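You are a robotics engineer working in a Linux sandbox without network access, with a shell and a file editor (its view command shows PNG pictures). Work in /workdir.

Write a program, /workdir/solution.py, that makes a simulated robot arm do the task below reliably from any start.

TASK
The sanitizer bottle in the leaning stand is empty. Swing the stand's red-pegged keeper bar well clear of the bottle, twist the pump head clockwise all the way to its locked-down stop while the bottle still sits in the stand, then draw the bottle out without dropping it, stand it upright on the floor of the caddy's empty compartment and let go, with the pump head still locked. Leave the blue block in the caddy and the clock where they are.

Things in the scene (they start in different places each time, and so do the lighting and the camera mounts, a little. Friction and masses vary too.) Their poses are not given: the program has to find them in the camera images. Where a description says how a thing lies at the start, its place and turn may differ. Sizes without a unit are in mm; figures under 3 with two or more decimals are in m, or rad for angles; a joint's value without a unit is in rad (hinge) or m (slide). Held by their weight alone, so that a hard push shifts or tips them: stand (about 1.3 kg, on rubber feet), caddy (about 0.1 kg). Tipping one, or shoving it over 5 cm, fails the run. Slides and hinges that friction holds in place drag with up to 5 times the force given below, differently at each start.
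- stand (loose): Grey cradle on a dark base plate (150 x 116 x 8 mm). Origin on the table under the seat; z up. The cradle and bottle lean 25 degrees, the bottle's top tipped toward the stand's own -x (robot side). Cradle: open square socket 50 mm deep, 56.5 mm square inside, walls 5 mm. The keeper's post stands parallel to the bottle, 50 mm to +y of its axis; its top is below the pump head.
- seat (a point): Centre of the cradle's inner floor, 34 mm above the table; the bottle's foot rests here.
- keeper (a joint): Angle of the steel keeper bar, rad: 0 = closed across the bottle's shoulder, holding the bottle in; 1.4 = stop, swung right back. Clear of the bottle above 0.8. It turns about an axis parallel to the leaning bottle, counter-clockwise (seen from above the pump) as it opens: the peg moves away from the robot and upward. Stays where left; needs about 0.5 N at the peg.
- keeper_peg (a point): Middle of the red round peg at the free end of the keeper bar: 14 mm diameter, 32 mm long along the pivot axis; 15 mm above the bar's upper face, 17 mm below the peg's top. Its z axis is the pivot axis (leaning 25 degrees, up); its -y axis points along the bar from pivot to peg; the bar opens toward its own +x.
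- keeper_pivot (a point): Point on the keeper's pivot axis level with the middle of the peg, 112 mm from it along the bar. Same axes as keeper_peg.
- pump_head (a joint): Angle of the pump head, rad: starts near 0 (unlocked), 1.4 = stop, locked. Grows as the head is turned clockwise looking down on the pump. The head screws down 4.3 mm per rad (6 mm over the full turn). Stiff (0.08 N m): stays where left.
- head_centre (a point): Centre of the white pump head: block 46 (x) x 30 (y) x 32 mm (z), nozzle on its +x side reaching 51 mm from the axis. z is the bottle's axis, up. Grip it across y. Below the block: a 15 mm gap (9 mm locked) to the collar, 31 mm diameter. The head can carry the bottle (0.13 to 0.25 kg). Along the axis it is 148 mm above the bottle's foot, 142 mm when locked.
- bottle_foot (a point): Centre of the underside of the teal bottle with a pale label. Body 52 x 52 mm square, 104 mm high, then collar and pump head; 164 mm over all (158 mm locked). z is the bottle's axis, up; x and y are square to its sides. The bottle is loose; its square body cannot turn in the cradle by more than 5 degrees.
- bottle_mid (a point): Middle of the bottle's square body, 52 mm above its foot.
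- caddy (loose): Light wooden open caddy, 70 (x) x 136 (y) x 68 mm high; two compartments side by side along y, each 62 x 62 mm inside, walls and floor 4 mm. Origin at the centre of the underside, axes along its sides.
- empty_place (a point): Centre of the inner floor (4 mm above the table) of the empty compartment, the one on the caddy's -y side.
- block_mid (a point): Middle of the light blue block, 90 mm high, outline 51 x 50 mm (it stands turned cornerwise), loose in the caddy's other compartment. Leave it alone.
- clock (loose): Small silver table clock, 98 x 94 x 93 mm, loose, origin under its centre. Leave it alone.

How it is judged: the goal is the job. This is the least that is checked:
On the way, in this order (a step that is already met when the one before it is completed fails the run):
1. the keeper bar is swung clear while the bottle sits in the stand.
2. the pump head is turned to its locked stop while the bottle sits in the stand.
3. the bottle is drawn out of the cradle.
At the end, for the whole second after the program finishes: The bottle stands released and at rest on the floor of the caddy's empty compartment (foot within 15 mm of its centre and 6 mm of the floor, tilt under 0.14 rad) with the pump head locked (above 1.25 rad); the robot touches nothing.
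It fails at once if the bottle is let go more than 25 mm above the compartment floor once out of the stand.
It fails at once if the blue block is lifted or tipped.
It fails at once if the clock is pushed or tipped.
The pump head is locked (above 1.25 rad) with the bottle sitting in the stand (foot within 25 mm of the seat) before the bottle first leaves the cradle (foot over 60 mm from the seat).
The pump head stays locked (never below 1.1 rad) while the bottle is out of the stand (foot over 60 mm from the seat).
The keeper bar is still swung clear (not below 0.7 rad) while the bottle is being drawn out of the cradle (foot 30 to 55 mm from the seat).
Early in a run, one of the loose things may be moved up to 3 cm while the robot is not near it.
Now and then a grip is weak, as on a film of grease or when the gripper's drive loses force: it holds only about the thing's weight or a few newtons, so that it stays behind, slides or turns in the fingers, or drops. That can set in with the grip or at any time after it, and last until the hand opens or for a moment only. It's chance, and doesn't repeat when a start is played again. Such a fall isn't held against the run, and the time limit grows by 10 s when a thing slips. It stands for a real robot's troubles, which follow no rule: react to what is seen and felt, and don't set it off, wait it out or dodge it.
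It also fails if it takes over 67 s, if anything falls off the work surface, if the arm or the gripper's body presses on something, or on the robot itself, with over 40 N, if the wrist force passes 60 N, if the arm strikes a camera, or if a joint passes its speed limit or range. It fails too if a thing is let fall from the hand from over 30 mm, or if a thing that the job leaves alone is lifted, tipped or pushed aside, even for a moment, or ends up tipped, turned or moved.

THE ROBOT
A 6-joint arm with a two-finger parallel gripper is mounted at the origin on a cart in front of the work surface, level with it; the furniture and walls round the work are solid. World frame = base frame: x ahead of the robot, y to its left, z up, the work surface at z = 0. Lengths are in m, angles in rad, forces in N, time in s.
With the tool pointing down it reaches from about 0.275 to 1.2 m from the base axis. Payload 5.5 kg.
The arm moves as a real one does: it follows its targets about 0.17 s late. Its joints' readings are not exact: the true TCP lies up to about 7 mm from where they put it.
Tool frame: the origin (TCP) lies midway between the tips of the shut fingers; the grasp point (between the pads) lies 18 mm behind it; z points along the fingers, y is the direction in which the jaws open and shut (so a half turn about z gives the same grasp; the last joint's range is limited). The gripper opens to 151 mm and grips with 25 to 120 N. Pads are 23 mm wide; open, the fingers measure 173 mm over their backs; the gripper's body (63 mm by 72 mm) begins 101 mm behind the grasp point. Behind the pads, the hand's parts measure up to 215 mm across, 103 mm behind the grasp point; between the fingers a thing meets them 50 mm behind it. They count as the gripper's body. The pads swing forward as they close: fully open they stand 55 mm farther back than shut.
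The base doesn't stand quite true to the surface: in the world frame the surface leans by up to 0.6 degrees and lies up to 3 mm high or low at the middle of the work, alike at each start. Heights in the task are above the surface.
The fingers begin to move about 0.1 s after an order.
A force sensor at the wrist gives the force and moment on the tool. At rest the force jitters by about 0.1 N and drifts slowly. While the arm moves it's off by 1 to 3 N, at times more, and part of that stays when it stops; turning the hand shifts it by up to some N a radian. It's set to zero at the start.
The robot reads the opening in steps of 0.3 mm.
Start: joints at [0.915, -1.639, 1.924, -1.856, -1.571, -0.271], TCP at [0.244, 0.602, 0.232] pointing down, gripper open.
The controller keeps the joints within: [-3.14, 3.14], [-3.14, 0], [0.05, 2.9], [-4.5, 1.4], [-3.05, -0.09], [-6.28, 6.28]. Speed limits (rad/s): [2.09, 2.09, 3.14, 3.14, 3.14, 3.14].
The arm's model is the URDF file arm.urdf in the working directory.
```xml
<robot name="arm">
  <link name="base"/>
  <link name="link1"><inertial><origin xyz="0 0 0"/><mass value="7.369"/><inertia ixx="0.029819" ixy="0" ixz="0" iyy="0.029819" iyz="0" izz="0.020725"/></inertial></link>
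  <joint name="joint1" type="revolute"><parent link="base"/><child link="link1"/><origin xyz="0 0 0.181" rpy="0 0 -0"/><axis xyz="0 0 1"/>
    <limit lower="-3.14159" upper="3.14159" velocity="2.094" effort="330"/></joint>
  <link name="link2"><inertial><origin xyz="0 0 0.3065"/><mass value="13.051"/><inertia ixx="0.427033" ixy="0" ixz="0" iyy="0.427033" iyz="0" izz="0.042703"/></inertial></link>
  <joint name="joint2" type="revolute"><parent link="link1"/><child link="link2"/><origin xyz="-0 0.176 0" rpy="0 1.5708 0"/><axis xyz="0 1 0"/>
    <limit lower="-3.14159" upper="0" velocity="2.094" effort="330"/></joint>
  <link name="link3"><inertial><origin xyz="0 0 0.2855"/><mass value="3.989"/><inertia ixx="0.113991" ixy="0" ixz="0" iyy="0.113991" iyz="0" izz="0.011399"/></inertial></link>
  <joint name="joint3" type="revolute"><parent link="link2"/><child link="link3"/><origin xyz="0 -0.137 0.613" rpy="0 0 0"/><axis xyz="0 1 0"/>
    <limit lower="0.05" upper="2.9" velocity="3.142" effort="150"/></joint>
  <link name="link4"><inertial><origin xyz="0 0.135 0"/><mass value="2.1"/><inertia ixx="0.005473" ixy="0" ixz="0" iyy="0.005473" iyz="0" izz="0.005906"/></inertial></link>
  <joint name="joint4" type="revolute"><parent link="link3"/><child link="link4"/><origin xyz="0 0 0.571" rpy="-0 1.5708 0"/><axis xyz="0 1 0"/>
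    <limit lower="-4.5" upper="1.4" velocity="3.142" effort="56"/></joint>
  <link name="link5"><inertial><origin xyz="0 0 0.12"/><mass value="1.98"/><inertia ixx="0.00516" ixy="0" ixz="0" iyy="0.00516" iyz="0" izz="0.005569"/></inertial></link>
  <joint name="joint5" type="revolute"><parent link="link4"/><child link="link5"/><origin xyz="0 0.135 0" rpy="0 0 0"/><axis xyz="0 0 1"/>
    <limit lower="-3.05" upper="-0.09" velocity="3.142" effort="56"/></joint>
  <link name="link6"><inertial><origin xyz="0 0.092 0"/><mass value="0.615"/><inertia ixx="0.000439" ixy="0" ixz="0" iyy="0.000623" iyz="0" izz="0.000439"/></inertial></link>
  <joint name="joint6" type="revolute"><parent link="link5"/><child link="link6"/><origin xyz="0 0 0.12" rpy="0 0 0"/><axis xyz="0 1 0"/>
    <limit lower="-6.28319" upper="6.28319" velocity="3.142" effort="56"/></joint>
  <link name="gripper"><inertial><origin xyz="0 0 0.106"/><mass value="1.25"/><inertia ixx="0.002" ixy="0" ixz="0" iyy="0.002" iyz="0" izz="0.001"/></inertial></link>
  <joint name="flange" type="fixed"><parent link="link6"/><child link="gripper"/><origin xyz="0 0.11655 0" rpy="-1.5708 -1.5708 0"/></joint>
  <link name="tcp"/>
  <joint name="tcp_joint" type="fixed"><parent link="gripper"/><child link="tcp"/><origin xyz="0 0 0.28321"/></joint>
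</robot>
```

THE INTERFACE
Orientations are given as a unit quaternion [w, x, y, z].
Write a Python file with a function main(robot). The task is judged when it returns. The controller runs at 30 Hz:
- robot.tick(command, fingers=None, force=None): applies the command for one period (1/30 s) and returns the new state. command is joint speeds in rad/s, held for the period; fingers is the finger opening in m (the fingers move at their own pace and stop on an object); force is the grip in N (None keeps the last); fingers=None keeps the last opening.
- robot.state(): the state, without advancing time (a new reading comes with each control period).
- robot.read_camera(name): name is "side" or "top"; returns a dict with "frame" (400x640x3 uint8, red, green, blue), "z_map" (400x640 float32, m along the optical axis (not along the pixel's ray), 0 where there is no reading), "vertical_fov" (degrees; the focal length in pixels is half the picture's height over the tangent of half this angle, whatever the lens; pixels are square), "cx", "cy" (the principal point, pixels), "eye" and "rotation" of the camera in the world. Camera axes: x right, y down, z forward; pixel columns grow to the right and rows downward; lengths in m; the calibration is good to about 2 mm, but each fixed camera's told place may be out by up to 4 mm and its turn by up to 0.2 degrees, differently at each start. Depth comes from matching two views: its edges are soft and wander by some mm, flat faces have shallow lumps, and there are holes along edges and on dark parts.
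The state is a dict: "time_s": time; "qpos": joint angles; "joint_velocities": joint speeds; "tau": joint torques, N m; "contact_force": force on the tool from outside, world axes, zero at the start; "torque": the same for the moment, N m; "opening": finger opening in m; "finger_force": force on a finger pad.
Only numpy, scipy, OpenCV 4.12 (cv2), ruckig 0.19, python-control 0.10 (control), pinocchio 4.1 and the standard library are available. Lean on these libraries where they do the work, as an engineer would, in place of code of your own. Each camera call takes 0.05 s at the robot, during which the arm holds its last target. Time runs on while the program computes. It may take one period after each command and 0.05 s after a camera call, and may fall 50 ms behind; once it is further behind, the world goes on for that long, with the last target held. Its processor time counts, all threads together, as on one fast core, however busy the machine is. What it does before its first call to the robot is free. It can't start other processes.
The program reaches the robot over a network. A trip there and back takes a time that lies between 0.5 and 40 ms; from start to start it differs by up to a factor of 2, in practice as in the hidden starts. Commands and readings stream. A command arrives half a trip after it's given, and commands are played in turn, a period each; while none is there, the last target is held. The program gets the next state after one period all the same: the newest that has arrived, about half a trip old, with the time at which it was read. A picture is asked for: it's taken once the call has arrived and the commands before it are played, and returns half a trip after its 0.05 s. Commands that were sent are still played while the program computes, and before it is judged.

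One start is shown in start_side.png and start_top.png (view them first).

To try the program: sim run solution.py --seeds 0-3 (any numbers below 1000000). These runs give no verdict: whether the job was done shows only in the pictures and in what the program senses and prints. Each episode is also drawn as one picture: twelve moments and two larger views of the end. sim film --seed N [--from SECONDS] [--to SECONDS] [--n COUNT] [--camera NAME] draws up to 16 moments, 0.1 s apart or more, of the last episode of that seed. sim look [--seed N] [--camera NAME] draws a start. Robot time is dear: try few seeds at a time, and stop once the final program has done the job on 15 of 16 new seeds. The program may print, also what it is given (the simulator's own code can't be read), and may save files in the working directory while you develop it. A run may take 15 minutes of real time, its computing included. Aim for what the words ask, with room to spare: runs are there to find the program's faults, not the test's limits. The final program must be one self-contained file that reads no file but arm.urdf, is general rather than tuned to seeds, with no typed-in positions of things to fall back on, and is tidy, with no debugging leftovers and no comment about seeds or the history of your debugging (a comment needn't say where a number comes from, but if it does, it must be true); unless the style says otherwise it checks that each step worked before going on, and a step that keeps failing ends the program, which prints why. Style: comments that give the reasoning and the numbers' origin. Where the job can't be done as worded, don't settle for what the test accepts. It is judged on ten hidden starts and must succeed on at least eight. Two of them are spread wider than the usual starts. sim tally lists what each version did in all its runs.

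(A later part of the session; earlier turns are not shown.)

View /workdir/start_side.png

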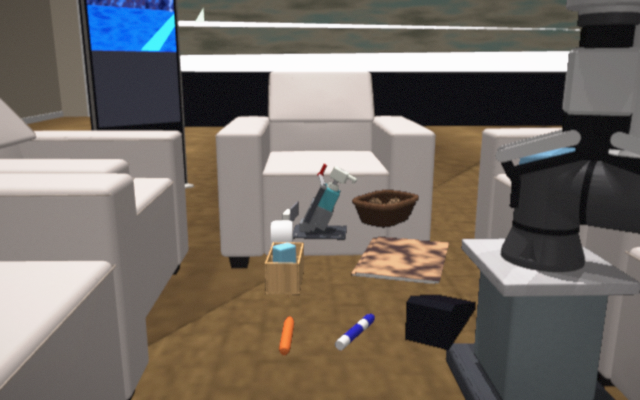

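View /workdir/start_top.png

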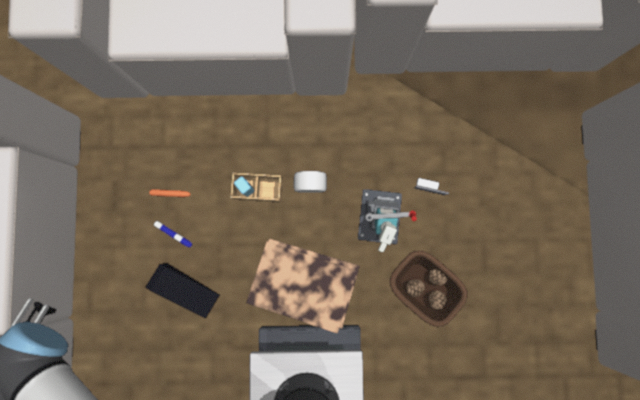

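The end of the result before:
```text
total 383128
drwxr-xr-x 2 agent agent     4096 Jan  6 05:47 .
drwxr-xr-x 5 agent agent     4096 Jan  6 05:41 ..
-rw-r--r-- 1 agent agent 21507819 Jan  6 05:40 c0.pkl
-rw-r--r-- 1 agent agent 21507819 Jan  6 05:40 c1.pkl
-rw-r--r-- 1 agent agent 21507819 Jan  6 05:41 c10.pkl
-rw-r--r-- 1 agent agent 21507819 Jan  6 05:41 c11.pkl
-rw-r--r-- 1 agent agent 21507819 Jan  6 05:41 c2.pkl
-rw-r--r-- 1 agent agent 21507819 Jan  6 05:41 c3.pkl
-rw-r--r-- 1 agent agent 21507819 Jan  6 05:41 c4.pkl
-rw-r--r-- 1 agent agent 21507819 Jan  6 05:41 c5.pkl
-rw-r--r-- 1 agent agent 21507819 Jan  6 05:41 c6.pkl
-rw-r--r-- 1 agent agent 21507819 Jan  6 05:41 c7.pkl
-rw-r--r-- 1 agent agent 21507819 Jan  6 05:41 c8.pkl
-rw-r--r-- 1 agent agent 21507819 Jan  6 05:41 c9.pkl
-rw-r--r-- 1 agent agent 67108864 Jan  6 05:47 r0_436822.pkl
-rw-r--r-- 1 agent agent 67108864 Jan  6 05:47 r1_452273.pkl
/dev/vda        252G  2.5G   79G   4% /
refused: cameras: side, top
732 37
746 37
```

```bash
cd /workdir; python -c "import matplotlib" ; cat > dev/util.py <<'E'
import pickle,glob,sys,zlib
import numpy as np,cv2
class Dummy:
    def state(s): return dict(qpos=np.zeros(6))
def load(k):
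    f=glob.glob(f'data/r{k}_*')[0]
    log,cams=pickle.load(open(f,'rb'))
    for n,c,s,i in cams:
        if isinstance(c['frame'],bytes):
            c['frame']=cv2.imdecode(np.frombuffer(c['frame'],'uint8'),1); c['z_map']=cv2.imdecode(np.frombuffer(c['z_map'],'uint8'),-1).astype('float32')/5000
    return log,cams
def looks(cams,View):
    out=[];cur={};last=None
    for n,c,s,i in cams:
        if i!=last: cur={'s':s,'i':i};out.append(cur);last=i
        cur.setdefault(n,[]).append(c)
    return [([View(n,o[n]) for n in('top','side') if n in o],o['s']) for o in out]
def plot(t,rows,W=1800,H=170):
    ims=[]
    for name,Y in rows:
        Y=np.array(Y).reshape(len(t),-1);im=np.full((H,W,3),255,'uint8');lo,hi=Y.min(),Y.max()+1e-9
        for s in range(int(t[-1])+1):
            x=int(s/t[-1]*W);cv2.line(im,(x,0),(x,H),(225,)*3);cv2.putText(im,str(s),(x,H-3),0,.35,(0,0,0))
        y0=int(H-5-(0-lo)/(hi-lo)*(H-10));cv2.line(im,(0,y0),(W,y0),(150,)*3)
        for y,c in zip(Y.T,[(0,0,255),(0,160,0),(255,0,0)]):
            cv2.polylines(im,[np.c_[t/t[-1]*W,H-5-(y-lo)/(hi-lo)*(H-10)].astype('int32')],False,c,1,cv2.LINE_AA)
        cv2.putText(im,f'{name} [{lo:.3f},{hi:.3f}]',(5,15),0,.5,(0,0,0));ims.append(im)
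    return np.vstack(ims)
def forces(log,a):
    S=[l[3] for l in log];t=np.array([s['time_s'] for s in S]);Rs=[a.fk(s['qpos'])[:3,:3] for s in S]
    return plot(t,[('F world',[s['contact_force'] for s in S]),('M tool xy',[(s['torque']@R)[:2] for s,R in zip(S,Rs)]),('Mz',[(s['torque']@R)[2] for s,R in zip(S,Rs)]),('open',[min(s['opening'],.07) for s in S]),('ff',[s['finger_force'] for s in S])])
E
cat dev/p_vision.py dev/p_scene.py dev/p_arm.py > dev/lib.py
cat > dev/t2.py <<'E'
from lib import *
from util import *
a=Arm(Dummy())
cv2.imwrite('dev/f.png',np.vstack([forces(load(k)[0],a) for k in (0,1)]))
rows=[]
for k in (0,1):
  L=looks(load(k)[1],View)
  for c in (0,1):
    r=[]
    for j in (1,4,6,8):
        V,s=L[j];v=V[c];T=a.fk(s['qpos']);h=(45,65)[c];size=480
        cc=v.project(apply(T,[0,0,-.05]))[:2];sc=size/(2*h)
        M=np.array([[sc,0,-(cc[0]-h)*sc],[0,sc,-(cc[1]-h)*sc]])
        im=cv2.warpAffine(v.rgb.astype('uint8')[...,::-1],M,(size,size),flags=cv2.INTER_CUBIC)
        for z in (0,-.05,-.1,-.15): cv2.circle(im,((v.project(apply(T,[0,0,z]))[:2]-cc+h)*sc).astype(int),2,(0,255,0),-1)
        r.append(im)
    rows.append(np.hstack(r))
cv2.imwrite('dev/z.png',np.vstack(rows))
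E
python dev/t2.py
```

View /workdir/dev/f.png

View /workdir/dev/z.png

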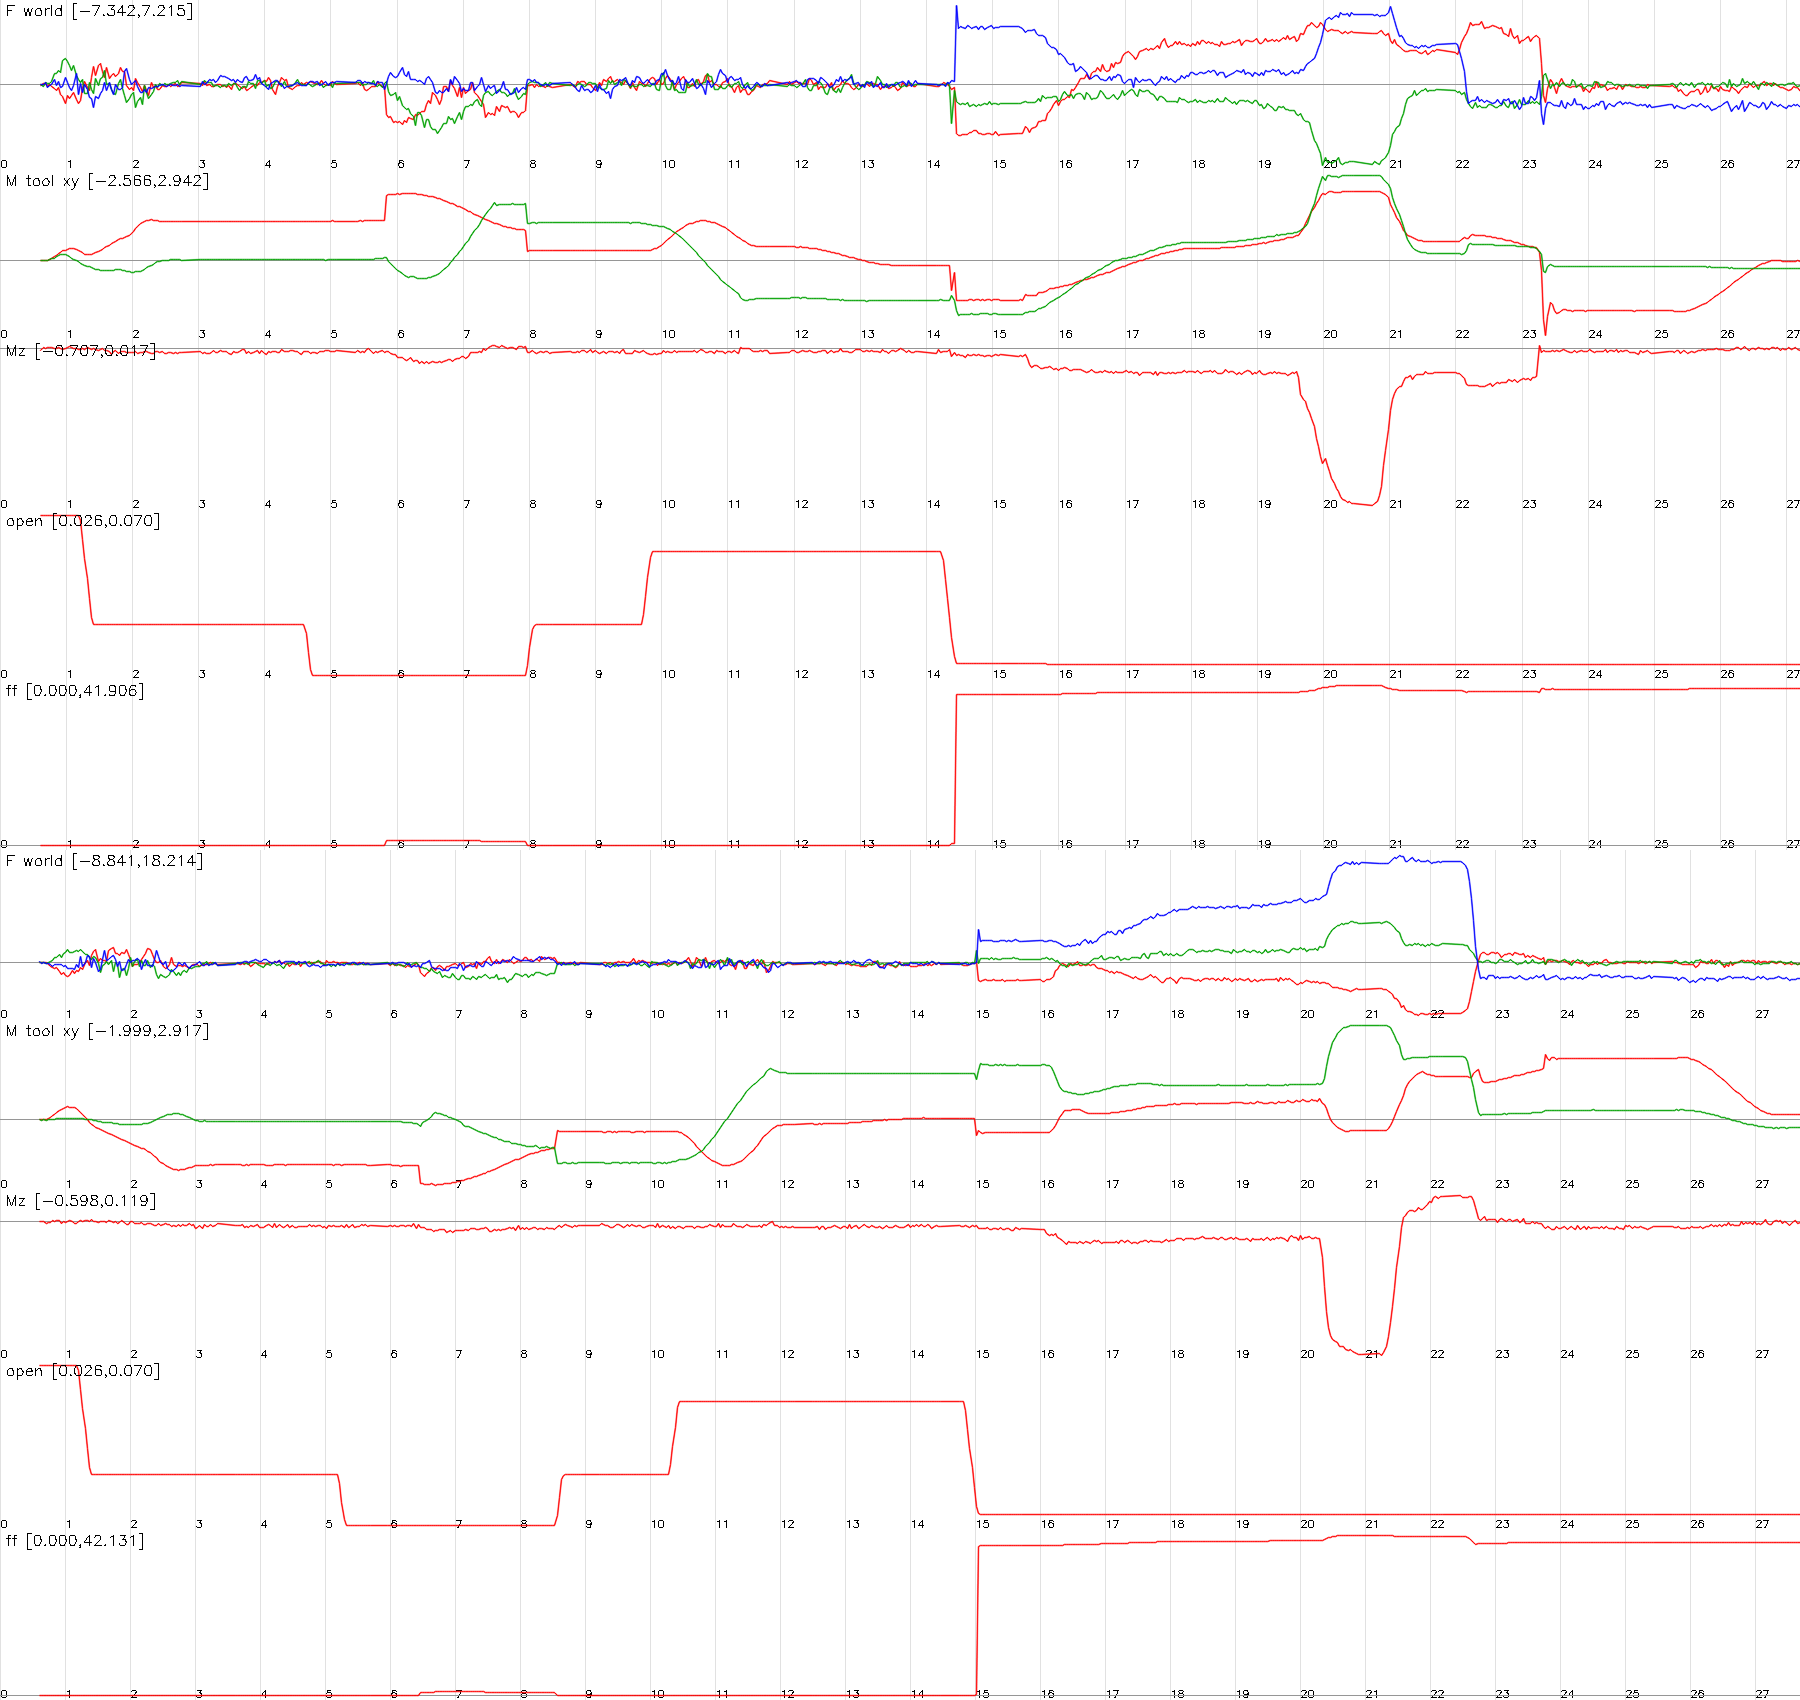

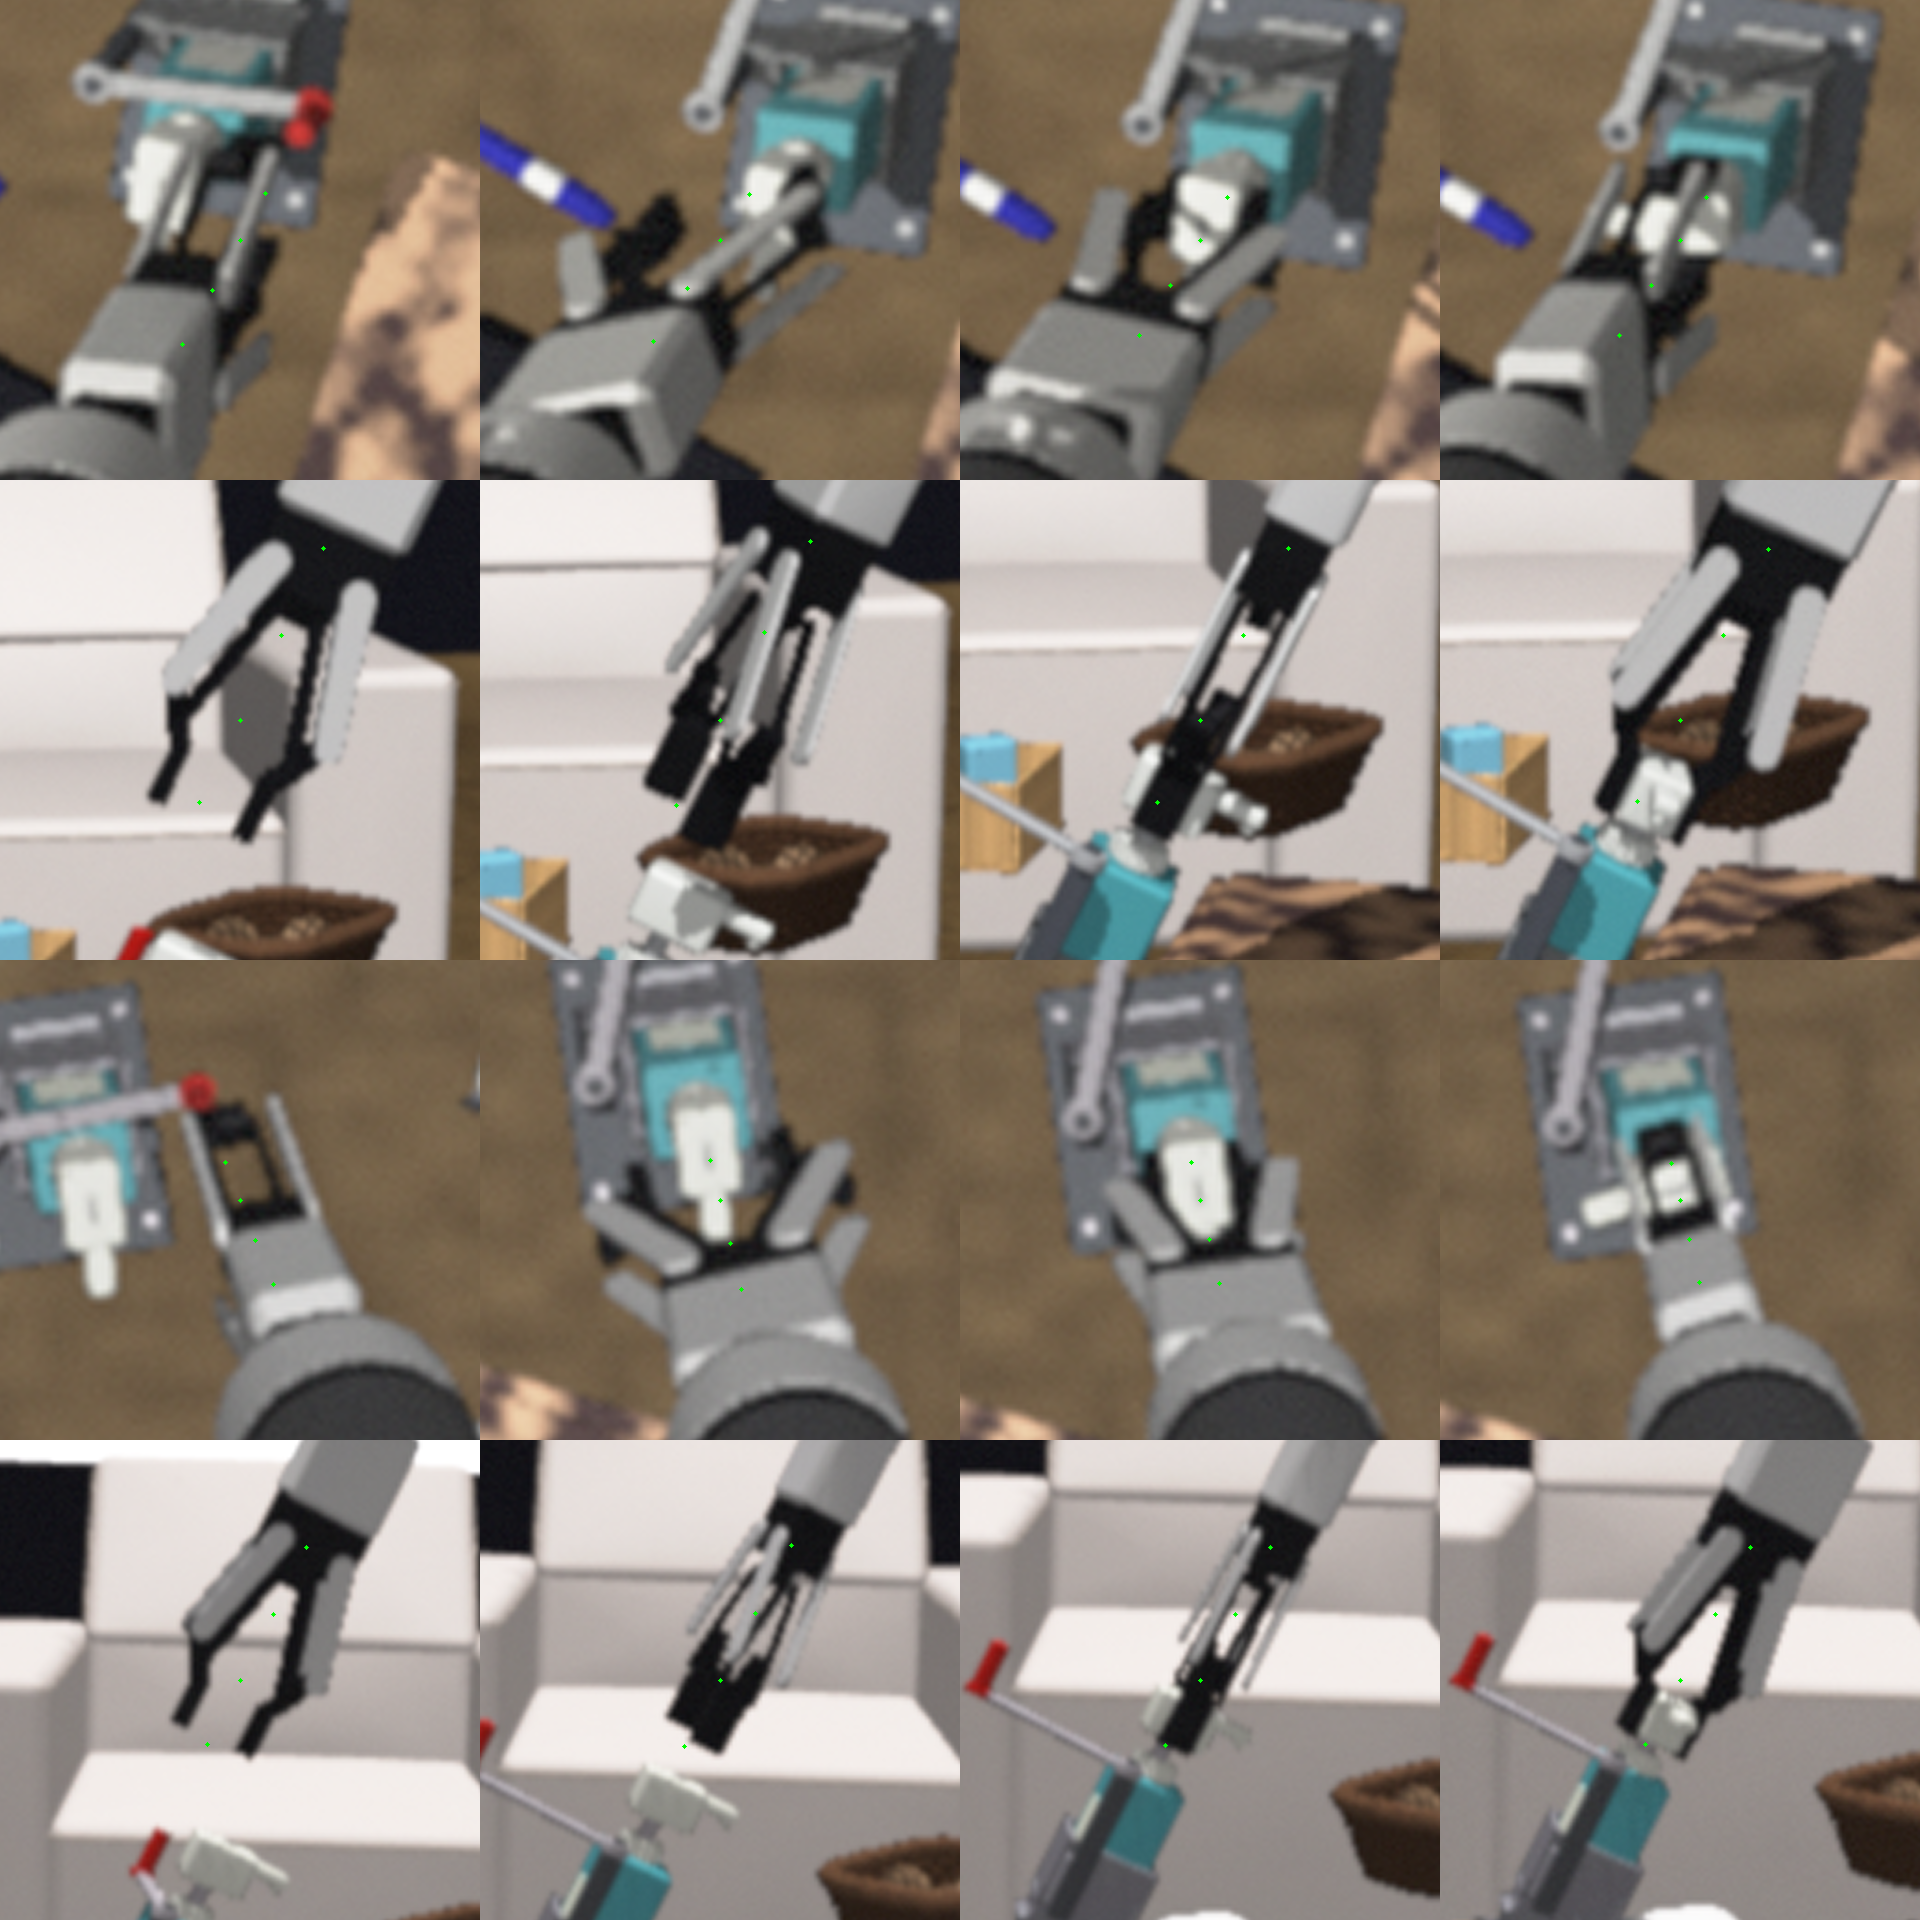

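```bash
cd /workdir; cat > dev/t3.py <<'E'
from lib import *
from util import *
a=Arm(Dummy())
L=looks(load(0)[1],View);L1=looks(load(1)[1],View)
ims=[]
for LL,j,ax in ((L,1,1),(L1,1,1),(L,6,0),(L1,6,0)):
    V,s=LL[j];v=V[1];T=a.fk(s['qpos'])
    zz,yy=np.mgrid[-300:20:.25,-60:60:.25]*MM
    P=np.zeros(zz.shape+(3,));P[...,2]=zz;P[...,ax]=yy
    im=v.sample(v.rgb,v.project(apply(T,P))[...,:2],cv2.INTER_CUBIC).clip(0,255).astype('uint8')[...,::-1].copy()
    for z in range(-300,20,20):
        for y in range(-60,60,20): cv2.circle(im,((y+60)*4,(z+300)*4),2,(0,255,0) if y else (0,0,255),-1)
        cv2.putText(im,str(z),(4,(z+300)*4),0,.5,(0,255,255))
    ims.append(im)
cv2.imwrite('dev/z.png',np.hstack(ims))
E
python dev/t3.py
```

View /workdir/dev/z.png

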